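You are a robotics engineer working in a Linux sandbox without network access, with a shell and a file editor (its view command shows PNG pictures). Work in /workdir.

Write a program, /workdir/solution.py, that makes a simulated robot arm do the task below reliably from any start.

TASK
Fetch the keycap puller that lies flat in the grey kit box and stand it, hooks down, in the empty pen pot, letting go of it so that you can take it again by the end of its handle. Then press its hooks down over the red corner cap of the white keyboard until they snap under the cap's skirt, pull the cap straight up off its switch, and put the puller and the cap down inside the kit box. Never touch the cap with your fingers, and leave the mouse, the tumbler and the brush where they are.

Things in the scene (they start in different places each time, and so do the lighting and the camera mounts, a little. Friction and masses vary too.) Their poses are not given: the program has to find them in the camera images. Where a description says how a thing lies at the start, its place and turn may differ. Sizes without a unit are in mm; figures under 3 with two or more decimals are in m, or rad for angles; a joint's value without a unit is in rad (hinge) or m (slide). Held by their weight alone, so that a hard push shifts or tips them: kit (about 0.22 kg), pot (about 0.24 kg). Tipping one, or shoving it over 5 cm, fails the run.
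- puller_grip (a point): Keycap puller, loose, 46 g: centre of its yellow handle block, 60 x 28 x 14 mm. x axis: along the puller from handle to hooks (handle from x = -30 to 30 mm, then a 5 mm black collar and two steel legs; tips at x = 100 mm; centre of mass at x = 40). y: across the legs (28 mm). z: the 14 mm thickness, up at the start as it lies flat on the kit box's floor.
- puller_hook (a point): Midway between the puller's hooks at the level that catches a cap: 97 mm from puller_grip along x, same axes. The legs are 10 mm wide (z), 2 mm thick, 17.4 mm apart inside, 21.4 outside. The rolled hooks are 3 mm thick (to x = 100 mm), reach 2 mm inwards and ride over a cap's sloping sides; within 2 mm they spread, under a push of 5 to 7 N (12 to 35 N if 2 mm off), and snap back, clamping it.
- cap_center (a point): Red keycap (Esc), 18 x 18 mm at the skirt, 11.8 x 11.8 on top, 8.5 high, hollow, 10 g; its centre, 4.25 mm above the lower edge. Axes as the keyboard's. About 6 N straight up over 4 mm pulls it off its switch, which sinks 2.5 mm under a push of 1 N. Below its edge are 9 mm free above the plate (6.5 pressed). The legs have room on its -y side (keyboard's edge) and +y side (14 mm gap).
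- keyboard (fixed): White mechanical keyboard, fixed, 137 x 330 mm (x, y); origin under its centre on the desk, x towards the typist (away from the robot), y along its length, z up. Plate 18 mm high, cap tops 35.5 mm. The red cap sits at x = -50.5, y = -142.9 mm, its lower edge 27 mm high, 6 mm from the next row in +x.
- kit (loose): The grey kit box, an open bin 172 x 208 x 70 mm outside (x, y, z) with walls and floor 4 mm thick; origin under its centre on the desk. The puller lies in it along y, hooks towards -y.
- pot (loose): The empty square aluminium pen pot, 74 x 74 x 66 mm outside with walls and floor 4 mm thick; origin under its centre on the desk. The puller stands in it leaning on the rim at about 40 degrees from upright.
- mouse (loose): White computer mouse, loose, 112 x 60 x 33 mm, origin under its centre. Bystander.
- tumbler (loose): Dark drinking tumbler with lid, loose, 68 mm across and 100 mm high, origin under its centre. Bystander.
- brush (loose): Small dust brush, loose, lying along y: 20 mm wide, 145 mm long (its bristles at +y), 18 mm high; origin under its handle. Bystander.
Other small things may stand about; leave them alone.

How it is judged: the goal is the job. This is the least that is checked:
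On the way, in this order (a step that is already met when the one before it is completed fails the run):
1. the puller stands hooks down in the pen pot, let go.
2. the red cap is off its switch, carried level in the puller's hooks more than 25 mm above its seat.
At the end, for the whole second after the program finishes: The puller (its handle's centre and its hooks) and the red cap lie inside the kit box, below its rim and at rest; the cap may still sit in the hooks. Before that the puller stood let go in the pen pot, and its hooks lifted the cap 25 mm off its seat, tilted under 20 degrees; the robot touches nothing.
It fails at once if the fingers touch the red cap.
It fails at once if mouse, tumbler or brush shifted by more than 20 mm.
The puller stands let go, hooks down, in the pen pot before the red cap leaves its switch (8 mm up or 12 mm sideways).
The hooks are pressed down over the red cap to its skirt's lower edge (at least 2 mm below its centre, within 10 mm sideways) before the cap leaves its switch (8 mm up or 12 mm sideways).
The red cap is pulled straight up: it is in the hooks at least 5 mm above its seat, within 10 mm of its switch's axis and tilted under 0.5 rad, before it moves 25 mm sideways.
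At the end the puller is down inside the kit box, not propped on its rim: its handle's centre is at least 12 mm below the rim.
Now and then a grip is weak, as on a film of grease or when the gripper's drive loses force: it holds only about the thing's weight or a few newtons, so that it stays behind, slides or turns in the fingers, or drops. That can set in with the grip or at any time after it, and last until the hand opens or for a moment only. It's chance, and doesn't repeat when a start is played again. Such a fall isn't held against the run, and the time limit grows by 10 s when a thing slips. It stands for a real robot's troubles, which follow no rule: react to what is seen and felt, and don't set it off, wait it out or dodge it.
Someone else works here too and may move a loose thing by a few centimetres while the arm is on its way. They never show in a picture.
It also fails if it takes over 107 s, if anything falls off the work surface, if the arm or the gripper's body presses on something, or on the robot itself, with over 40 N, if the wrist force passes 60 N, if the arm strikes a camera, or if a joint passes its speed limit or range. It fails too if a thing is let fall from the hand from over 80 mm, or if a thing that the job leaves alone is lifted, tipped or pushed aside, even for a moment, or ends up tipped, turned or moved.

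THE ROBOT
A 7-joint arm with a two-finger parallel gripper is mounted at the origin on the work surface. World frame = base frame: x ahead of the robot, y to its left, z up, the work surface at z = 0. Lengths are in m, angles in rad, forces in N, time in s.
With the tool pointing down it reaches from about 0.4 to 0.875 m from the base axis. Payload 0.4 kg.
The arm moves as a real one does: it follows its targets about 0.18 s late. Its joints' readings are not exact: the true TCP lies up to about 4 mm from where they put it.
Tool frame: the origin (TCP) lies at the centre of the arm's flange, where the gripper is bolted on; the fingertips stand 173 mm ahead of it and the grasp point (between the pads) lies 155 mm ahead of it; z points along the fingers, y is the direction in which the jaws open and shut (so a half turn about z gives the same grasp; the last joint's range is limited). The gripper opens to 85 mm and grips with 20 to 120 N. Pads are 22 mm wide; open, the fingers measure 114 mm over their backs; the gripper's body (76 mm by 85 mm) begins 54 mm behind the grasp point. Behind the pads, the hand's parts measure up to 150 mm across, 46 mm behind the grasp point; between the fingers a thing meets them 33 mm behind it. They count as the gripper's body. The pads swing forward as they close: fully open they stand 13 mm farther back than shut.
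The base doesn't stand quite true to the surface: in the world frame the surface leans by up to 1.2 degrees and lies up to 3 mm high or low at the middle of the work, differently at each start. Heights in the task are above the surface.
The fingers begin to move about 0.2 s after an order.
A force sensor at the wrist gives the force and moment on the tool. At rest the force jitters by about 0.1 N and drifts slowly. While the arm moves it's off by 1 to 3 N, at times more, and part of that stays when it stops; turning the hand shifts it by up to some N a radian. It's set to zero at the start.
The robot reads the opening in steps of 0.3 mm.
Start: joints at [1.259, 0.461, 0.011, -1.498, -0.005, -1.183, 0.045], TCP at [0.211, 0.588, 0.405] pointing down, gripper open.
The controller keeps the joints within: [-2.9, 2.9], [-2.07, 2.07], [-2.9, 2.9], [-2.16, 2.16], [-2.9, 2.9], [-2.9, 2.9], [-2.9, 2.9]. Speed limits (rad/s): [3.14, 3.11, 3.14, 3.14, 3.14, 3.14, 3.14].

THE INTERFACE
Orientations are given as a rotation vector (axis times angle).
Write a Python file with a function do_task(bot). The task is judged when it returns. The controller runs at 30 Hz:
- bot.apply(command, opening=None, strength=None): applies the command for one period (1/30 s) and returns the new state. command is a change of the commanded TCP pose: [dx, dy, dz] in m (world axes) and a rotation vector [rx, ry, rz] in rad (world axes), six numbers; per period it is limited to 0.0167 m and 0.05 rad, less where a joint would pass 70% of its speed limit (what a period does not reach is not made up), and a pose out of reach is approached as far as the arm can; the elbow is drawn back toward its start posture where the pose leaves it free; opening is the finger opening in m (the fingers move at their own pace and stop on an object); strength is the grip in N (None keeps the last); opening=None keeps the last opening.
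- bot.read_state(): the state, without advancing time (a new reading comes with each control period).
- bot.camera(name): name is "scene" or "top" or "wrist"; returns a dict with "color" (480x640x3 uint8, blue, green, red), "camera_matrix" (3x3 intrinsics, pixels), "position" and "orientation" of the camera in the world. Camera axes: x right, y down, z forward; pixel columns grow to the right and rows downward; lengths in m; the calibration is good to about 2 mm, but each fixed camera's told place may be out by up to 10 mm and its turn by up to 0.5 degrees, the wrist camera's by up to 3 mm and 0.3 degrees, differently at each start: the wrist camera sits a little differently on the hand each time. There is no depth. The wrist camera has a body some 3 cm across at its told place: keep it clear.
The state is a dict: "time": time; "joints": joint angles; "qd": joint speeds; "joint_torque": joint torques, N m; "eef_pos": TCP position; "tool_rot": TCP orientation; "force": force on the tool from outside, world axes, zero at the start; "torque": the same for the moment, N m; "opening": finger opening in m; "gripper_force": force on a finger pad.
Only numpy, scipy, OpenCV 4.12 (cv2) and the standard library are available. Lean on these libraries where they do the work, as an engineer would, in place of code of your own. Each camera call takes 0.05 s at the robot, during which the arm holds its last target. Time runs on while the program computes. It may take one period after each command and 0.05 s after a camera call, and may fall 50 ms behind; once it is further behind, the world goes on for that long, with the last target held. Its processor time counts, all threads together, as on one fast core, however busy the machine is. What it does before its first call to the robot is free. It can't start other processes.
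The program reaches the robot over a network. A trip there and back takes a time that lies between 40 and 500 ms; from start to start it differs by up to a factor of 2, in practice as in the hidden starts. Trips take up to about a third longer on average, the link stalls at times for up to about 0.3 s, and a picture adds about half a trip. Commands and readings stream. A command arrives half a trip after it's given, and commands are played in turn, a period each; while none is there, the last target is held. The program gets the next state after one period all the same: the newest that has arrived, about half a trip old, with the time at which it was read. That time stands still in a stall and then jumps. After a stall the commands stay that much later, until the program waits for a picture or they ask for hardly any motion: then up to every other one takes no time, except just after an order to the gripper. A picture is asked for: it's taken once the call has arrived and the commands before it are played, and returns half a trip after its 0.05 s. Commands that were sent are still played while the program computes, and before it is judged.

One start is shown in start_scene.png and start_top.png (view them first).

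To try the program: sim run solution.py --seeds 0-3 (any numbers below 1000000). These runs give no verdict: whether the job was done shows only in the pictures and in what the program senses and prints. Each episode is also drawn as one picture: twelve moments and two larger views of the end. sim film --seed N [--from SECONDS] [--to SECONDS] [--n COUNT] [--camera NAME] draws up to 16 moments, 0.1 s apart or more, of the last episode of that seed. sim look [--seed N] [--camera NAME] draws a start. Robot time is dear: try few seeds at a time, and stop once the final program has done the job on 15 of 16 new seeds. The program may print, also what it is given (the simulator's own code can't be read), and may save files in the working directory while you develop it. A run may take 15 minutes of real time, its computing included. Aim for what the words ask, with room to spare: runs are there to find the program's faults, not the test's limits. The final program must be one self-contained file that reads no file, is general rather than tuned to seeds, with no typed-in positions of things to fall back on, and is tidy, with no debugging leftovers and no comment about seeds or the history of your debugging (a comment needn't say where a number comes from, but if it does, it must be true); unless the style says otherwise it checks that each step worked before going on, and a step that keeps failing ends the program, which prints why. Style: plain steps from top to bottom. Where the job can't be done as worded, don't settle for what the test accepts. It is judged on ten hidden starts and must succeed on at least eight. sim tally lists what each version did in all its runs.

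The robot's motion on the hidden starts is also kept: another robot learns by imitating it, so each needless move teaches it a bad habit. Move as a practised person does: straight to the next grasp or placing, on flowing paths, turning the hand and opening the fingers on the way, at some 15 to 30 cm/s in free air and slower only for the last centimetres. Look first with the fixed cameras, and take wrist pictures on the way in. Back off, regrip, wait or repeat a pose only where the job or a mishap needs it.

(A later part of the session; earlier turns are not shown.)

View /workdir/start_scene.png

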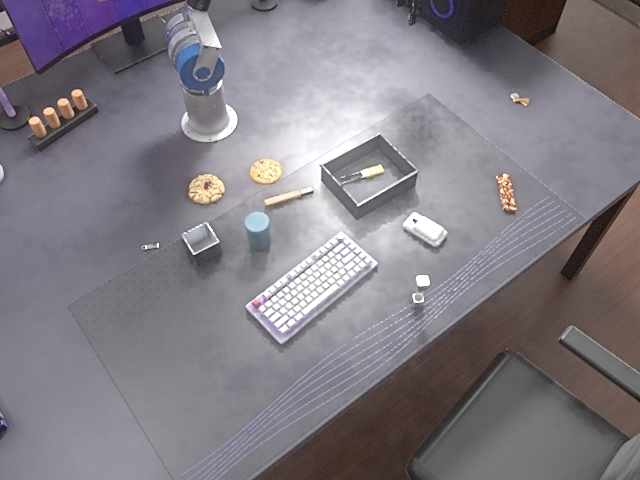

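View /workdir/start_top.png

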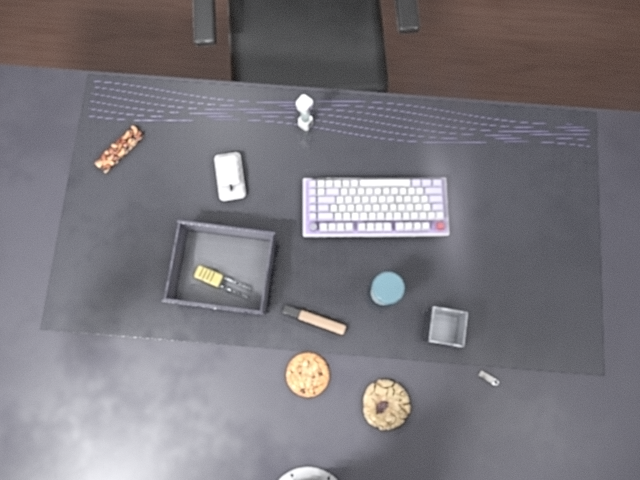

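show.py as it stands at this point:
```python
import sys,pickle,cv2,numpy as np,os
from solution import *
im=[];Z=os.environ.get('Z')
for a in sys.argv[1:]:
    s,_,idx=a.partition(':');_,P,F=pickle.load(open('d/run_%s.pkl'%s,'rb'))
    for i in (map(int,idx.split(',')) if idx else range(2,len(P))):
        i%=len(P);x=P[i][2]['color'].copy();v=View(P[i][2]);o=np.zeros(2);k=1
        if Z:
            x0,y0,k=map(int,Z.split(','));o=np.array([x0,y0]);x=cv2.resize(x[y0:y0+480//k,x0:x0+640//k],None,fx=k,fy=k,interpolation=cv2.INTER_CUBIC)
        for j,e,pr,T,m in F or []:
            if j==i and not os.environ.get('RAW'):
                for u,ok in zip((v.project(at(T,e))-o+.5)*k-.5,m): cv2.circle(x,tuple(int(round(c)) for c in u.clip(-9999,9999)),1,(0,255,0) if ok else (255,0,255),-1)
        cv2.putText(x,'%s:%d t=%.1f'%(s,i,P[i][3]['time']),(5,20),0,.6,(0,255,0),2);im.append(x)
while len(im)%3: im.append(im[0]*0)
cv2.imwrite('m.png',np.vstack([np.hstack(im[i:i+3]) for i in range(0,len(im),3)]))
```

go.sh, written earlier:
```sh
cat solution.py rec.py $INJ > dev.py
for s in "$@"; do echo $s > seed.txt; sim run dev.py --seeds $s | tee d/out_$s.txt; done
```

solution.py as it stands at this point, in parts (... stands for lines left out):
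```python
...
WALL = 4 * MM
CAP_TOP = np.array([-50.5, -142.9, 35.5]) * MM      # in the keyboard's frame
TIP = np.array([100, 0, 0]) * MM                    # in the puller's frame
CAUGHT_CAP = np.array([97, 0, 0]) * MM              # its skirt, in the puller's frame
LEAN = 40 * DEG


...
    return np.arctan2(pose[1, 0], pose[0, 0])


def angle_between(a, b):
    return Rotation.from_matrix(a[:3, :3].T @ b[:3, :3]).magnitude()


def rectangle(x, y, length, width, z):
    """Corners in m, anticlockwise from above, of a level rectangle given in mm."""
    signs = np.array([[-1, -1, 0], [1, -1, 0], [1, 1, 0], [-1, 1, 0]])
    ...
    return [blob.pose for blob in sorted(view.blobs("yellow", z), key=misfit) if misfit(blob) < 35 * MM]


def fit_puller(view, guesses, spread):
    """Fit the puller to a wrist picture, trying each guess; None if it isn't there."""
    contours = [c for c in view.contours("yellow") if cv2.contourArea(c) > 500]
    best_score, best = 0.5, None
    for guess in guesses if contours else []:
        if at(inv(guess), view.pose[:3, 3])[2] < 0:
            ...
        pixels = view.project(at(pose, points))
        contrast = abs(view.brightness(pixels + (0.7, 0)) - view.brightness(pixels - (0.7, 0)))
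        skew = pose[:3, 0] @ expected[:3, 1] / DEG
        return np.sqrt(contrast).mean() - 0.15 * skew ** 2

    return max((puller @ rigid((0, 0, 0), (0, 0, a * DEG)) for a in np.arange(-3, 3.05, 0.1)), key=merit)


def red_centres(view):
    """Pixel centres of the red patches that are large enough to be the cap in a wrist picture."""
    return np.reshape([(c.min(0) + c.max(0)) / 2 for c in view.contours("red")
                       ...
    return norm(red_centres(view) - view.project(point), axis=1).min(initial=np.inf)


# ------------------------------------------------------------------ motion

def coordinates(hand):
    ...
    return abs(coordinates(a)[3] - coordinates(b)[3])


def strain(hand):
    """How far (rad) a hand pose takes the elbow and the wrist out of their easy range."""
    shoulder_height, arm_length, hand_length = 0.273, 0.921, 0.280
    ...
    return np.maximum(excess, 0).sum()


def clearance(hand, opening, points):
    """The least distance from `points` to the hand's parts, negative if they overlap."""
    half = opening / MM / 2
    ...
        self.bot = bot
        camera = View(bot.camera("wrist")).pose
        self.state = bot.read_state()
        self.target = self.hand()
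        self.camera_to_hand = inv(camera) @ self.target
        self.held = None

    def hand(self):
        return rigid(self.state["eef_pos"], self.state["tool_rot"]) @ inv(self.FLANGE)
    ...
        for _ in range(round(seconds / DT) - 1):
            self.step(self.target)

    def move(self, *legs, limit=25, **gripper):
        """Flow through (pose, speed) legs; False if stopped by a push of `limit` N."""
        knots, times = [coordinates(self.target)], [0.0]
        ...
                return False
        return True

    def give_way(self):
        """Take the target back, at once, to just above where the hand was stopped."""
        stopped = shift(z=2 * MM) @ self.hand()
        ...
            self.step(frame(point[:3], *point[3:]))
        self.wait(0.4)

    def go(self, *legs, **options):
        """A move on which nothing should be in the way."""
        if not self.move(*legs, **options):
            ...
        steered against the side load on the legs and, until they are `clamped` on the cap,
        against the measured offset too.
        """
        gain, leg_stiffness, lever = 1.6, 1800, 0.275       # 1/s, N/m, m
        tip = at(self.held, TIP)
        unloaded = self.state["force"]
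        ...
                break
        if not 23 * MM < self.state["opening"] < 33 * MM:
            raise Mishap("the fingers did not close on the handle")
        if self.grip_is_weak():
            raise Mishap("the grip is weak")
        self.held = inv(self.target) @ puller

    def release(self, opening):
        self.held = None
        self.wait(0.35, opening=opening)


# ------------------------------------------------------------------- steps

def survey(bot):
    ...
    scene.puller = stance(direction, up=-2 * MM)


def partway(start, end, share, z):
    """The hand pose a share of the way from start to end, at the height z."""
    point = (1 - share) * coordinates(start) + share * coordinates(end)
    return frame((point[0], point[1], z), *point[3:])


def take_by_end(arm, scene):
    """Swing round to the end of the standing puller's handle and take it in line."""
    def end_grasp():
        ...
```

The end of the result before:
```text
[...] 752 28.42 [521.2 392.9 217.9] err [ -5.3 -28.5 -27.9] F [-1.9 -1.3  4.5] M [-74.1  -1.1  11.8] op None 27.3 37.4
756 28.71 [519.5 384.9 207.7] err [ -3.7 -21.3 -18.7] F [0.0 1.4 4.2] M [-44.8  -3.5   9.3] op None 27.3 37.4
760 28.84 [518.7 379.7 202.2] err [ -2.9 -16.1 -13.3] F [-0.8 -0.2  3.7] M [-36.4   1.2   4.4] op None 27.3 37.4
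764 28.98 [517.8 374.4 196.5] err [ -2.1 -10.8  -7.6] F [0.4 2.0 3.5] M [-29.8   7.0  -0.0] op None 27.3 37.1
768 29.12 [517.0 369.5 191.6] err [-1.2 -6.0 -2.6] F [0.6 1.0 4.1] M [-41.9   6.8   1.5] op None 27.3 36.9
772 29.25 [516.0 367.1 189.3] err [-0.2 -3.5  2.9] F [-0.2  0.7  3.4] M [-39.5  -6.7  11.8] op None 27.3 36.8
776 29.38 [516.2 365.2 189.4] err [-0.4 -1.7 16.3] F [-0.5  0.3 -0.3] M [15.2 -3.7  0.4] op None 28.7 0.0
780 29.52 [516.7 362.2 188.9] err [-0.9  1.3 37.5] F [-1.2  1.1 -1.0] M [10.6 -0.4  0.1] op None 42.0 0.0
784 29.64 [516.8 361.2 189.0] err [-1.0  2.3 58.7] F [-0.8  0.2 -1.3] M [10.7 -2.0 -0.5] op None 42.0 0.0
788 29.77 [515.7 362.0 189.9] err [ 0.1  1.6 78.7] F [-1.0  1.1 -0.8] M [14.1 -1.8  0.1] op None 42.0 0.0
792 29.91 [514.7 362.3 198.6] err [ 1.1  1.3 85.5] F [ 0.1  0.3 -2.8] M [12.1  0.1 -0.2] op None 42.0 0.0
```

```bash
cd /workdir; python3 - <<'E'
s=open('solution.py').read()
def rep(a,b):
    global s
    assert s.count(a)==1,a
    s=s.replace(a,b)
rep("CAUGHT_CAP = np.array([97, 0, 0]) * MM              # its skirt, in the puller's frame\n","HOOK = np.array([97, 0, 0]) * MM\n")
rep("LEAN = 40 * DEG","LEAN = 40 * DEG                                     # from upright, in the pot\nCARRY_HEIGHT = 0.24                                 # of the hand; a hanging puller clears everything")
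rep("- 0.15 * skew ** 2","- 0.08 * skew ** 2")
rep('''def fit_puller(view, guesses, spread):''','''def fit_puller(view, guesses, spread, least=0.5):''')
rep("best_score, best = 0.5, None","best_score, best = least, None")
a=s.index('def red_centres');b=s.index('# ------------------------------------------------------------------ motion')
s=s[:a]+'''def spot_puller(view, last):
    """The loose puller in a wrist picture from above, however it lies; None if not seen."""
    def guesses(z, pitch):
        return [shift(z=-7 * MM) @ handle @ end @ frame(pitch=pitch * DEG)
                for handle in find_handles(view, z + 7 * MM)[:1] for end in (np.eye(4), HALF_TURN)]

    puller = fit_puller(view, guesses(last[2, 3], 0), (6, 6, 8, 1, 1.5, 10), least=0.85)
    if puller is None:
        others = [guess for z, pitch in ((0.01, 0), (0.04, 0), (0.08, 47), (0.04, 22), (0.03, -25))
                  for guess in guesses(z, pitch)]
        puller = fit_puller(view, [last] + others, (12, 12, 20, 12, 15, 12), least=0.78)
    return puller


def see_keyboard(view, last):
    """Refine the keyboard's pose in a wrist picture."""
    keyboard, matched = fit_edges(view, KEYBOARD_EDGE, last, (10, 10, 6, 0.5, 0.5, 2), (24, 8, 3, 2))
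    if matched.mean() < 0.35:
        raise Mishap("the keyboard is not clearly seen")
    return keyboard


def red_near(view, point):
    """How far (px) the middle of the nearest cap-sized red patch is from where `point` shows."""
    return min((norm((c.min(0) + c.max(0)) / 2 - view.project(point))
                for c in view.contours("red") if cv2.contourArea(c) > 120), default=np.inf)


'''+s[b:]
a=s.index('    def move(self');b=s.index('    def give_way')
s=s[:a]+'''    def path(self, legs):
        """Hand poses, one a period, flowing through (pose, speed) legs with rounded corners."""
        knots, times = [coordinates(self.target)], [0.0]
        for pose, speed in legs:
            knots.append(coordinates(pose))
            change = knots[-1] - knots[-2]
            times.append(times[-1] + max(norm(change[:3]) / speed, norm(change[3:]) / TURN_RATE, DT))
        ticks = np.arange(-5, times[-1] / DT + 7) * DT
        straight = [np.interp(ticks, times, values) for values in np.transpose(knots)]
        window = np.hanning(15)
        for point in convolve1d(straight, window / window.sum(), mode="nearest").T:
            yield frame(point[:3], *point[3:])

    def go(self, *legs, limit=25, until=lambda: False, **gripper):
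        """Move along the legs; an upward push of `limit` N is a mishap. False if cut short."""
        unloaded = self.state["force"]
        for hand in self.path(legs):
            self.step(hand, **gripper)
            gripper = {}
            if (self.state["force"] - unloaded)[2] > limit:
                self.give_way()
                raise Mishap("the hand met something on its way")
            if until():
                return False
        return True

    def lift(self, *legs):
        """Carry the puller off along the legs; if the grip gives before it is up, grip anew."""
        grasp, held, strength = self.last_grip

        def gives():
            return self.grip_is_weak() and norm((self.target - grasp)[:3, 3]) < 50 * MM

        for _ in range(3):
            if self.go(*legs, until=gives):
                return
            print("The grip is weak: gripping again.")
            self.release(AJAR)
            self.go((grasp, 2 * SLOW), limit=15)
            self.grip(grasp @ held, strength)
        raise Failure("the grip stays weak")

'''+s[b:]
a=s.index('    def go(self, *legs, **options)');b=s.index('    def look(')
s=s[:a]+s[b:]
rep("1.6, 1800, 0.275       #","1.6, 1000, 0.275       #")
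rep('''        if self.grip_is_weak():
            raise Mishap("the grip is weak")
        self.held = inv(self.target) @ puller
''','''        self.held = inv(self.target) @ puller
        self.last_grip = (self.target, self.held, strength)
''')
rep('''        self.target = self.hand()
        self.camera_to_hand = inv(camera) @ self.target
        self.held = None
''','''        self.home = self.target = self.hand()
        self.camera_to_hand = inv(camera) @ self.target
        self.held = self.last_grip = None
''')
rep('''def angle_between(a, b):
    return Rotation.from_matrix(a[:3, :3].T @ b[:3, :3]).magnitude()


''','')
rep('''def strain(hand):''','''def partway(start, end, share, z):
    """The hand pose a share of the way from start to end, at the height z."""
    point = (1 - share) * coordinates(start) + share * coordinates(end)
    return frame((point[0], point[1], z), *point[3:])


def strain(hand):''')
rep('''def clearance(hand,''','''def handier(hand, now):
    """Of a grasp and its half-turned twin, the one that is easier to reach from `now`."""
    return min((hand, hand @ HALF_TURN), key=lambda option: turning(now, option) + 20 * strain(option))


def clearance(hand,''')
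a=s.index('# ------------------------------------------------------------------- steps')
s=s[:a]+'''# --------------------------------------------------------------- the scene

def survey(bot):
    """Find everything roughly with a fixed camera."""
    for camera in ("top", "scene"):
        view = View(bot.camera(camera))
        handles, keyboard = find_handles(view, 18 * MM), find_keyboard(view)
        if not handles or keyboard is None:
            continue
        puller = shift(z=-7 * MM) @ handles[0]
        kit_score, kit = find_rim(view, KIT, shift(*puller[:2, 3]), 0.09, range(-90, 90, 3))
        pot_score, pot = find_rim(view, POT, shift(*keyboard[:2, 3]), 0.65, range(-45, 45, 6))
        if min(kit_score, pot_score) > 0.25:
            tumbler = [(*(blob.pose[:2, 3] + 40 * MM * side), z)
                       for blob in view.blobs("teal", 0.1) if blob.width > 40 * MM
                       for side in COMPASS for z in (0.04, 0.07, 0.1)]
            return SimpleNamespace(puller=puller, kit=kit, pot=pot, keyboard=keyboard,
                                   tumbler=np.reshape(tumbler, (-1, 3)), cap_off=False)
    raise Failure("the fixed cameras don't show the puller, the kit box, the pot and the red cap")


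def obstacles(scene):
    """Points on the things that the hand has to keep clear of."""
    return np.vstack([at(scene.kit, KIT_RIM), at(scene.pot, POT_EDGE[:, :3]), scene.tumbler,
                      at(scene.keyboard, CAP_TOP + rectangle(0, 0, 24, 24, 5))])


def inside(box, size, point):
    """Whether a point is inside an open box, below its rim."""
    return bool(np.all(abs(at(inv(box), point)) < size * (0.5, 0.5, 1)))


def stands_in_pot(scene, puller):
    return inside(scene.pot, POT, at(puller, TIP)) and puller[2, 0] < -0.5


def lies_in_kit(scene, puller):
    return all(inside(scene.kit, KIT * (1, 1, 0.6), at(puller, point)) for point in (0 * TIP, TIP))


def see_held(arm, view):
    """Measure how the puller sits in the fingers; returns how far its tips have moved there."""
    expected = view.hand @ arm.held
    swings = [view.hand @ frame(pitch=angle * DEG) @ arm.held
              for angle in (-25, 25, -50, 50, -75, 75, -95, 95)]
    puller = fit_puller(view, [expected, expected @ shift(15 * MM)] + swings, (8, 3, 6, 4, 15, 1))
    if puller is None:
        raise Mishap("the puller is not seen in the fingers")
    if puller[:3, 1] @ expected[:3, 1] < 0:
        puller = puller @ FLIP
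    if puller[:3, 0] @ view.hand[:3, 2] > 0.9:
        puller = aim_legs(view, puller, expected)
    arm.held = inv(view.hand) @ puller
    return norm(at(puller, TIP) - at(expected, TIP))


# ------------------------------------------------------------------- steps

def pick_up(arm, scene):
    """Take the lying puller across its handle, from above."""
    over = handier(frame(scene.puller[:3, 3], heading(scene.puller), roll=PI), arm.target)
    arm.go((over @ shift(-20 * MM, 0, -0.12), FAST), opening=AJAR)

    view = arm.look()
    puller = spot_puller(view, scene.puller)
    if puller is None:
        raise Mishap("the puller is not where it was seen")
    scene.puller = puller
    if inside(scene.kit, KIT, at(puller, 0.35 * TIP)) and abs(puller[2, 0]) < 0.1:
        scene.kit = see_kit(view, at_height(scene.kit, puller[2, 3] - 7 * MM - WALL))

    # Next to a wall, take the handle nearer its collar and tilt the hand away.
    side = np.eye(4) if puller[:3, 0] @ over[:3, 0] > 0 else HALF_TURN
    points, options = obstacles(scene), []
    for along, roll, pitch in product((-4, 1, 6), range(-16, 17, 4), (0, -20, 15)):
        depth = -3 + 0.35 * abs(roll) + 0.15 * abs(pitch)
        fingertips = frame((along * MM, 0, depth * MM), 0, pitch * DEG, PI + roll * DEG)
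        hand = puller @ fingertips @ shift(z=-17 * MM) @ side
        room = min(clearance(hand, AJAR, points), 5 * MM)
        options.append((room / MM - 0.3 * abs(roll) - 0.4 * abs(pitch) - 0.1 * along, hand))
    grasp = max(options, key=lambda option: option[0])[1]
    arm.go((shift(z=70 * MM) @ grasp, NEAR), (shift(z=15 * MM) @ grasp, NEAR), (grasp, SLOW), limit=15)
    arm.grip(puller, FIRM)


def stand_in_pot(arm, scene):
    """Lean the puller in the pot, against the side or corner that best suits both grasps."""
    def stance(direction, lean=LEAN, back=0.0, up=0.0):
        return leaning(scene.pot @ frame(yaw=direction) @ shift(27 * MM - back, 0, 9 * MM + up), lean)

    def cost(direction):
        release = stance(direction) @ inv(arm.held)
        regrasp = stance(direction) @ END_GRASP @ (np.eye(4) if camera_over_hooks else HALF_TURN)
        room = min(clearance(hand, WIDE, others) for hand in (release, regrasp))
        return (turning(arm.target, release) + turning(regrasp, scene.keyboard @ FLIP)
                + 30 * (strain(release) + strain(regrasp)) + 250 * max(30 * MM - room, 0))

    camera_over_hooks = arm.held[1, 1] < 0
    others = np.vstack([scene.tumbler, at(scene.kit, KIT_RIM)])
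    direction = min(np.arange(8) * PI / 4, key=cost)

    # Arrive so that the camera sees the pot past the handle.
    rim = scene.pot @ frame((0, 0, POT[2]), direction)
    if camera_over_hooks:
        lookout = rim @ frame(pitch=22 * DEG, roll=PI) @ shift(-0.085, 0, -0.14)
    else:
        lookout = rim @ frame(yaw=PI, roll=PI) @ shift(-0.04, 0, -0.165)
    arm.lift((at_height(arm.target, max(arm.target[2, 3], 0.12)), FAST),
             (partway(arm.target, lookout, 0.25, CARRY_HEIGHT), FAST), (lookout, FAST))
    view = arm.look()
    slipped = see_held(arm, view) > 12 * MM or arm.grip_is_weak()
    scene.pot = see_pot(view, scene.pot)

    # A puller that sags in the fingers goes in as it hangs, after a second look.
    lean = LEAN
    for _ in range(2):
        if slipped:
            lean = min(LEAN, np.arccos(-(view.hand @ arm.held)[2, 0]))
            arm.go((stance(direction, lean, 24 * MM, 85 * MM) @ inv(arm.held), NEAR))
            view = arm.look()
            slipped = see_held(arm, view) > 8 * MM
    arm.go((stance(direction, lean, 24 * MM, 85 * MM) @ inv(arm.held), FAST),
           (stance(direction, lean, 10 * MM, 15 * MM) @ inv(arm.held), NEAR),
           (stance(direction) @ inv(arm.held), SLOW))
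    arm.wait(0.1)
    arm.release(WIDE)
    scene.puller = stance(direction, LEAN + 4 * DEG, -4 * MM, -2 * MM)


def end_grasp(puller, now):
    """The grasp in line with the puller, with the jaws the same way round as `now`."""
    hand = puller @ END_GRASP
    return hand if hand[:3, 1] @ now[:3, 1] > 0 else hand @ HALF_TURN


def take_by_end(arm, scene):
    """Swing round to the end of the standing puller's handle and take it there."""
    ready = end_grasp(scene.puller, arm.target) @ shift(z=-40 * MM)
    top = max(ready[2, 3] + 10 * MM, arm.target[2, 3])
    arm.go((partway(arm.target, ready, 0.4, top), NEAR), (ready, NEAR), opening=WIDE)
    puller = fit_puller(arm.look(), [scene.puller], (10, 12, 12, 8, 6, 8))
    if puller is None or not stands_in_pot(scene, puller):
        raise Mishap("the puller does not stand where it was left")
    scene.puller = puller
    grasp = end_grasp(puller, arm.target)
    arm.go((grasp @ shift(z=-28 * MM), NEAR), (grasp, 2 * SLOW), limit=15)
    arm.grip(puller, LIGHT)


def over_cap(arm, scene, height):
    """The hand pose that holds the puller upright with its tips this far above the cap."""
    hand = leaning(scene.keyboard @ shift(*CAP_TOP) @ shift(z=height), 0)
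    return hand @ (np.eye(4) if arm.held[1, 1] < 0 else FLIP) @ inv(arm.held)


def carry_to_cap(arm, scene):
    """Draw the puller out of the pot, righting it on the way to the keyboard."""
    middle = frame(scene.pot[:3, 3], heading(scene.puller))
    lean = np.arccos(-scene.puller[2, 0])
    out = leaning(middle @ shift(z=0.12), 0.1 * lean) @ inv(arm.held)
    hover = over_cap(arm, scene, 30 * MM)
    arm.lift((leaning(middle @ shift(z=50 * MM), 0.7 * lean) @ inv(arm.held), NEAR), (out, FAST),
             (partway(out, hover, 0.8, CARRY_HEIGHT - 10 * MM), FAST), (hover, FAST))


def line_up(arm, scene):
    """Bring the hooks just over the cap, seeing both in the same picture."""
    for _ in range(4):
        view = arm.look(0.25)
        see_held(arm, view)
        scene.keyboard = see_keyboard(view, scene.keyboard)
        tip = at(arm.held, TIP)
        if arm.grip_is_weak() or abs(tip[0]) > 25 * MM or tip[2] > 132 * MM:
            raise Mishap("the puller does not sit firmly in the fingers")
        error = at(inv(scene.keyboard) @ view.hand, tip) - CAP_TOP
        if np.all(abs(error) < np.array([3, 2, 9]) * MM):
            return
        arm.go((over_cap(arm, scene, 4 * MM), 2 * SLOW))
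    raise Mishap("the hooks don't line up with the cap")


def pull_cap(arm, scene):
    """Press the hooks down over the cap until they are under its skirt, and pull it off."""
    on_cap = False
    for depth in (17.5 * MM, 18.5 * MM, 19.5 * MM, 19.5 * MM):
        if not on_cap:
            line_up(arm, scene)
            axis, free_torque = scene.keyboard @ shift(*CAP_TOP), arm.state["torque"]
        arm.stroke(axis, -depth, PRESS, free_torque, clamped=False)
        arm.wait(0.2)
        arm.stroke(axis, -3 * MM, PULL, free_torque, clamped=True)
        arm.stroke(axis, 6 * MM, 3 * PULL, free_torque, clamped=True)

        view = arm.look()
        slide = see_held(arm, view)
        puller = view.hand @ arm.held
        on_cap = at(inv(axis) @ puller, TIP)[2] < -2 * MM
        from_hooks, from_seat = red_near(view, at(puller, HOOK)), red_near(view, at(axis, (0, 0, -8.5 * MM)))
        if on_cap:
            print("The fingers slid along the handle: gripping again.")
            arm.release(36 * MM)
            arm.go((end_grasp(puller, arm.target), 2 * SLOW), limit=15)
            arm.grip(puller, LIGHT)
        elif from_seat > 4.5 and from_hooks < 12:
            scene.cap_off = True
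            return
        elif slide > 5 * MM:
            raise Mishap("the puller slid in the fingers")
        else:
            print("The hooks came up without the cap: pressing again.")
    raise Mishap("the hooks don't catch the cap")


def lay_in_kit(arm, scene):
    """Set the tips on the kit's floor and lower the handle, letting it pivot between the pads."""
    def arc(direction, side):
        """Hand poses from the tips' touching down until the puller is all but flat."""
        ahead, _, below = at(side @ arm.held, TIP)
        length, bend = np.hypot(ahead, below), np.arctan2(ahead, below)
        flat = np.arccos(17 * MM / length)
        first = min(max(bend, 0) + LEAN, flat)
        last_tilt = 10 * DEG if first < flat else first - bend
        tips = scene.kit @ frame(yaw=direction) @ shift(72 * MM, 0, 11 * MM)
        return [tips @ frame((-length * np.sin(lean), 0, length * np.cos(lean)), 0, -tilt, PI) @ side
                for lean, tilt in np.linspace((first, first - bend), (flat, last_tilt), 6)]

    def cost(way):
        hand = arc(*way)[0]
        return turning(arm.target, hand) + 30 * strain(hand) + 100 * max(hand[2, 2] + 0.65, 0)

    way = min(product((-PI / 2, PI / 2), (np.eye(4), HALF_TURN)), key=cost)
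    touch = arc(*way)[0]
    lookout = partway(frame(touch[:3, 3], heading(touch), roll=PI), touch, 0.3, CARRY_HEIGHT - 15 * MM)
    arm.go((at_height(arm.target, CARRY_HEIGHT + 10 * MM), FAST), (lookout, FAST))
    view = arm.look()
    see_held(arm, view)
    scene.kit = see_kit(view, scene.kit)

    touch, *rest = arc(*way)
    arm.go((shift(z=12 * MM) @ touch, NEAR), (touch, SLOW), *[(hand, 1.5 * SLOW) for hand in rest])
    arm.wait(0.1)
    arm.release(AJAR)
    arm.go((shift(z=0.11) @ arm.target, FAST))
    scene.puller = scene.kit @ frame(yaw=way[0]) @ shift(-28 * MM, 0, 11 * MM)
    puller = spot_puller(arm.look(), scene.puller)
    if puller is None or not lies_in_kit(scene, puller):
        raise Mishap("the puller does not lie in the kit box")


def find_lost_puller(arm, scene):
    """Look for the puller from where the hand is, else with the fixed cameras."""
    def look_from(position):
        arm.go((frame((*position[:2], 0.2), heading(arm.target), roll=PI), FAST), opening=WIDE)
        return spot_puller(arm.look(), scene.puller)

    puller = look_from(arm.target[:3, 3])
    for camera, step_aside in (("scene", False), ("top", False), ("top", True), ("scene", True)):
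        if puller is not None:
            break
        if step_aside:
            arm.go((arm.home, FAST))
        for handle in find_handles(View(arm.bot.camera(camera)), 0.03)[:1]:
            puller = look_from(handle[:3, 3] - 30 * MM * arm.target[:3, 0])
    if puller is None:
        raise Failure("the puller can't be found")
    return puller


def recover(arm, scene):
    """After a mishap: get clear, and find out where things are now."""
    if arm.held is None:
        scene.puller = find_lost_puller(arm, scene)
    else:
        arm.go((at_height(arm.target, CARRY_HEIGHT), NEAR))
    view = View(arm.bot.camera("scene"))
    score, pot = find_rim(view, POT, scene.pot, 0.12, range(-45, 45, 3))
    if score > 0.6 and norm((pot - scene.pot)[:3, 3]) > 20 * MM:
        scene.pot = pot


def cap_in_kit(bot, scene):
    """Whether a camera shows the red cap inside the kit box."""
    return any(inside(scene.kit, KIT, blob.pose[:3, 3]) and blob.length > 9 * MM
               for camera in ("wrist", "scene", "top")
               for blob in View(bot.camera(camera)).blobs("red", 15 * MM))


def do_job(bot):
    scene = survey(bot)
    arm = Arm(bot)
    for attempt in range(6):
        try:
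            if attempt:
                recover(arm, scene)
                if scene.cap_off and arm.held is None and lies_in_kit(scene, scene.puller):
                    break
            if arm.held is None and not stands_in_pot(scene, scene.puller):
                pick_up(arm, scene)
            if arm.held is not None and not scene.cap_off:
                stand_in_pot(arm, scene)
            if arm.held is None:
                take_by_end(arm, scene)
            if not scene.cap_off:
                carry_to_cap(arm, scene)
                pull_cap(arm, scene)
            lay_in_kit(arm, scene)
            break
        except Mishap as mishap:
            print(f"Mishap: {mishap}.")
    else:
        raise Failure("too many mishaps")
    if not cap_in_kit(bot, scene):
        raise Failure("the puller lies in the kit box, but the cap is not seen there")


def do_task(bot):
    try:
        do_job(bot)
        print("Done: the puller and the red cap lie in the kit box.")
    except Failure as failure:
        print(f"Giving up: {failure}.")
'''
open('solution.py','w').write(s)
E
sed -i 's/| tee d\/out_$s.txt; done/> d\/out_$s.txt; grep -v -e "#0 " -e "1 run" d\/out_$s.txt; done/' go.sh; bash go.sh 1 3; python3 show.py 1:3,4,6,7,8,-1 3:3,4,6,7,8,-1
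```

View /workdir/m.png

```text
seed 1: ran (40.4 s, 0.56 s of it while the program computed)
  peaks (forces smoothed over 0.04 s; joint_speed as a share of its limit): {'wrist_N': 8.33, 'joint_speed': 0.48}
  printed:
      3.1 #2 puller [466.  214.4  15.7] [89.3  0.5  0.2] m 0.75 0.51
      3.1 #2 puller [466.2 214.4  14.5] [-90.5   1.9   0. ] m 1.00 1.00
      3.1 #2 box 0.31 [471.4 185.7   3.5] [0. 0. 0.] moved [  2. -10.]
      3.1 #2 box 0.30 [472.4 184.7   3.5] [0.5 0.  0. ] moved [ 1. -1.]
      8.2 #3 puller [ 478.7 -298.1  215.6] [-143.9    5.7   -0.2] m 1.00 0.65
      8.2 #3 held tip [-103.1   -3.2   25.8] centre [-3.5 -3.3 16.2]
      8.2 #3 box 0.96 [ 520.8 -292.     0. ] [-9.  0.  0.] moved [  4. -15.]
      8.2 #3 pot [ 520.7 -292.5   -0.4] [-8.1  0.   0. ] m 1.00 1.00
      9.6 #4 puller [ 569.5 -258.6  172.7] [-142.7   49.3    1. ] m 0.95 0.59
      9.6 #4 held tip [-103.4   -2.8   25.8] centre [-3.8 -3.2 16.6]
     13.4 #5 puller [ 552.3 -268.2   81.5] [-145.7   44.4  178.3] m 1.00 0.67
     21.5 #6 puller [ 656.9 -233.9  167.6] [-168.9   86.2 -176.3] m 1.00 0.93
     21.5 #6 held tip [-11.2  -2.6 118. ] centre [-4.3 -3.  18.3]
     21.5 #6 kbd [701.2 -98.8  -1.1] [7.7 0.4 0.2] m 1.00 0.79
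     22.7 #7 puller [ 671.4 -249.   140.1] [ -98.    89.2 -106.2] m 0.95 0.71
     22.7 #7 held tip [-10.4  -2.7 117. ] centre [-3.7 -2.9 17.2]
     22.7 #7 kbd [701.1 -99.   -1.9] [ 7.7  0.5 -0.1] m 1.00 0.80
     27.0 #8 puller [ 671.7 -248.   139.6] [-170.1   89.8 -178. ] m 0.98 0.71
     27.0 #8 held tip [-10.6  -2.8 117.4] centre [-3.9 -3.  17.6]
    The hooks came up without the cap: pressing again.
     27.5 #9 puller [ 671.2 -248.   139.9] [62.1 89.7 54.2] m 1.00 0.75
     27.5 #9 held tip [-10.2  -2.7 118.1] centre [-4.2 -3.  18.2]
     27.5 #9 kbd [701.  -98.9  -1.3] [7.7 0.  0. ] m 1.00 0.80
     32.1 #10 puller [ 670.8 -247.4  139.5] [36.1 89.7 28. ] m 1.00 0.73
     32.1 #10 held tip [-10.1  -2.8 118.2] centre [-4.2 -2.9 18.4]
     34.9 #11 puller [470.9 184.2 214.7] [ -87.8   57.7 -178.1] m 0.23 0.27
     34.9 #11 puller [470.9 183.7 214.1] [ -87.5   57.8 -177.9] m 0.27 0.30
     35.0 #11 puller [469.  185.6 219.1] [-90.3  51.5 177.2] m 0.54 0.40
     35.0 #11 puller [470.9 184.3 214.9] [ -87.5   57.7 -177.8] m 0.21 0.27
     35.0 #11 puller [469.7 182.8 221.8] [-88.5  43.2   0.9] m 0.38 0.41
     35.0 #11 puller [470.9 184.5 215.1] [ -87.5   57.7 -177.8] m 0.20 0.26
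     35.0 #11 puller [469.6 183.4 222.4] [-88.4  43.2   1. ] m 0.41 0.43
     35.0 #11 puller [471.  207.5 215.3] [90.  43.1 -2.7] m 0.30 0.24
     35.1 #11 puller [469.6 183.9 223. ] [-88.4  43.1   1.1] m 0.34 0.39
     35.1 #11 puller [470.5 215.3 225.9] [91.5 12.5 -0.3] m 0.23 0.15
     35.1 #11 held tip [-54.7  -5.6 100.7] centre [-9.6 -4.6 11.4]
     35.1 #11 box 0.52 [476.4 184.7   3.5] [0.5 0.  0. ] moved [4. 0.]
     35.1 #11 box 0.48 [473.4 184.7   3.5] [1. 0. 0.] moved [-3. -0.]
     38.8 #12 puller [469.4 208.2  14.7] [-88.7  -0.4  -0. ] m 1.00 0.93
    Done: the puller and the red cap lie in the kit box.
    qmin [-0.93  0.23 -0.63 -1.94 -0.56 -1.55 -2.12] qmax [ 1.26  1.    0.26 -1.19  0.96 -0.61  2.09]
seed 1 drawn, picture: /workdir/pics/film_26_1.png
seed 3: ran (39.97 s, 1.27 s of it while the program computed)
  peaks (forces smoothed over 0.04 s; joint_speed as a share of its limit): {'wrist_N': 16.29, 'joint_speed': 0.52}; upsets: ['pot was moved 25 mm at 7.8 s']
  printed:
      3.4 #2 puller [570.8 256.4  13.6] [46.8 -0.2  0.1] m 0.75 0.50
      3.4 #2 puller [570.8 256.4  13.7] [-132.6    0.4   -0.1] m 1.00 0.90
      3.4 #2 box 0.37 [550.4 228.6   2.7] [0. 0. 0.] moved [4. 6.]
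      3.4 #2 box 0.36 [548.4 227.6   2.7] [0. 0. 0.] moved [-2. -1.]
      8.8 #3 puller [ 442.4 -218.6  214.6] [81.4 -0.2  0.6] m 0.96 0.63
      8.8 #3 held tip [-104.8   -0.7   16.6] centre [-4.8 -0.8 16.9]
      8.8 #3 box 1.00 [ 426.6 -240.9    0. ] [-6.  0.  0.] moved [-10.  23.]
      8.8 #3 pot [ 425.8 -240.1   -7.2] [-7. -0.  0.] m 1.00 1.00
     13.5 #4 puller [ 418.5 -253.6   79.4] [ 86.7  25.  179.1] m 0.43 0.45
    Mishap: the puller does not stand where it was left.
     15.1 #5 puller [ 417.3 -284.3   76.1] [86.7 65.8  7.6] m 0.45 0.46
     15.1 #5 puller [ 409.8 -272.1   20.6] [-31.  -50.9  37.1] m 0.21 0.25
     15.1 #5 puller [ 417.8 -262.2   -9.9] [170.5   5.1 -15.3] m 0.21 0.23
     16.5 #7 puller [ 418.9 -284.    75.9] [85.3  0.7 -0. ] m 0.21 0.21
     16.5 #7 puller [ 419.5 -281.7   54.7] [-96.3  -0.2   0.2] m 0.27 0.16
     16.6 #7 puller [ 419.3 -277.6   76.3] [83.7 47.1  0.7] m 1.00 0.80
     16.8 #8 box 0.67 [ 425.8 -240.1   -7.2] [-7.  0.  0.] moved [0. 0.]
     18.5 #9 puller [ 413.9 -260.6   78.3] [  94.6   25.1 -174.3] m 0.25 0.34
    Mishap: the puller does not stand where it was left.
     20.0 #10 puller [ 418.2 -280.9   69.1] [78.5 63.6 -3. ] m 0.52 0.43
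     20.0 #10 puller [ 409.5 -253.7   -2.5] [-34.2 -48.   23.6] m 0.20 0.21
     20.0 #10 puller [ 418.  -251.6  -11.4] [-143.4  -52.7  -25.6] m 0.21 0.24
     20.1 #10 puller [ 410.2 -259.7   10.3] [-41.1 -53.7  25.2] m 0.20 0.23
     20.1 #10 puller [ 419.  -259.1    5.4] [-137.3  -56.5  -30.8] m 0.18 0.20
     20.2 #10 puller [ 419.6 -260.1   17.2] [42.2 60.7  9.1] m 0.34 0.33
     20.2 #10 puller [ 413.2 -263.8   24.2] [141.   59.1 -43.9] m 0.16 0.20
     20.2 #10 puller [ 411.2 -258.9    8.4] [-41.9 -54.   25.4] m 0.23 0.24
     20.2 #10 puller [ 418.9 -257.2    1.3] [-137.4  -56.2  -31.9] m 0.20 0.23
     21.6 #12 puller [ 418.7 -283.9   70.2] [84.5 -0.  -0. ] m 0.18 0.23
     21.6 #12 puller [ 418.5 -285.2   71. ] [-96.2   0.1  -0. ] m 0.36 0.22
     21.7 #12 puller [ 419.3 -277.5   75.7] [83.8 47.   0.5] m 1.00 0.79
     21.9 #13 box 0.66 [ 425.8 -240.1   -7.2] [-7.  0.  0.] moved [0. 0.]
     23.6 #14 puller [ 415.8 -259.3   76.8] [  90.2   25.9 -177.8] m 0.50 0.47
    Mishap: the puller does not stand where it was left.
     25.1 #15 puller [ 416.3 -283.2   75.4] [90.4 65.1  3.9] m 0.61 0.54
     25.2 #15 puller [ 407.8 -252.5   -5.1] [-37.9 -51.1  23.2] m 0.21 0.25
     25.2 #15 puller [ 419.6 -268.1    3.7] [167.6  17.8 -17.2] m 0.29 0.25
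     25.2 #15 puller [ 411.  -273.7   43.1] [-48.5 -53.8  38.1] m 0.23 0.25
     25.2 #15 puller [ 419.7 -255.     4.5] [-135.8  -54.2  -35.3] m 0.21 0.20
     26.6 #17 puller [ 418.9 -284.    71.5] [84.8  0.1 -0.1] m 0.20 0.26
     26.6 #17 puller [ 418.7 -285.3   70. ] [-96.4   0.2  -0.1] m 0.38 0.23
     26.6 #17 puller [ 419.2 -277.6   75.9] [83.6 47.   0.8] m 1.00 0.82
     26.9 #18 box 0.67 [ 425.8 -240.1   -7.2] [-7.  0.  0.] moved [0. 0.]
     28.6 #19 puller [ 418.3 -260.6   77.7] [  84.2   25.4 -179.9] m 0.27 0.37
    Mishap: the puller does not stand where it was left.
     30.1 #20 puller [ 417.7 -285.9   79.7] [87.1 65.4  5.5] m 0.57 0.55
     30.1 #20 puller [ 409.8 -258.   -19.1] [-22.  -41.5  -5.3] m 0.20 0.18
     30.1 #20 puller [ 416.9 -250.4  -39.6] [175.3 -21.1 -13.9] m 0.20 0.21
     30.2 #20 puller [ 406.8 -274.5   23. ] [-37.  -55.6  20. ] m 0.25 0.42
     30.2 #20 puller [ 418.4 -257.5    1.7] [-141.8  -54.3  -22.5] m 0.21 0.22
     31.6 #22 puller [ 419.  -283.8   71.5] [85.   0.3 -0.1] m 0.25 0.22
     31.6 #22 puller [ 418.7 -283.9   64.8] [-97.8  -0.1   0.1] m 0.36 0.22
     31.6 #22 puller [ 419.2 -277.8   77.7] [83.4 47.1  0.3] m 1.00 0.79
     31.9 #23 box 0.66 [ 425.8 -240.1   -7.2] [-7.  0.  0.] moved [0. 0.]
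     33.6 #24 puller [ 418.7 -261.2   77.3] [  84.4   25.8 -179.6] m 0.29 0.38
    Mishap: the puller does not stand where it was left.
     35.0 #25 puller [ 417.3 -286.1   81.5] [88.7 65.5  5.7] m 0.64 0.60
     35.1 #25 puller [ 407.3 -251.6   -7.1] [-41.7 -48.8  26.8] m 0.25 0.24
     35.1 #25 puller [ 411.2 -268.6   30.4] [142.9  56.4 -34.7] m 0.14 0.20
     36.5 #27 puller [ 420.6 -284.2   65.1] [88.5 -0.3  0. ] m 0.18 0.14
     36.6 #27 puller [ 418.9 -285.2   70.6] [-95.8   0.1  -0.1] m 0.36 0.22
     36.6 #27 puller [ 419.2 -277.6   77. ] [83.6 46.5  0.4] m 1.00 0.80
     36.8 #28 box 0.67 [ 425.8 -240.1   -7.2] [-7.  0.  0.] moved [0. 0.]
     38.5 #29 puller [ 417.4 -255.7   75.7] [ 86.1  25.5 177.9] m 0.38 0.42
    Mishap: the puller does not stand where it was left.
    Giving up: too many mishaps.
    qmin [-0.98  0.22 -0.86 -2.07 -0.56 -1.42 -0.51] qmax [ 1.26  0.95  0.15 -1.5   0.46 -0.46  2.16]
seed 3 drawn, picture: /workdir/pics/film_27_3.png
```

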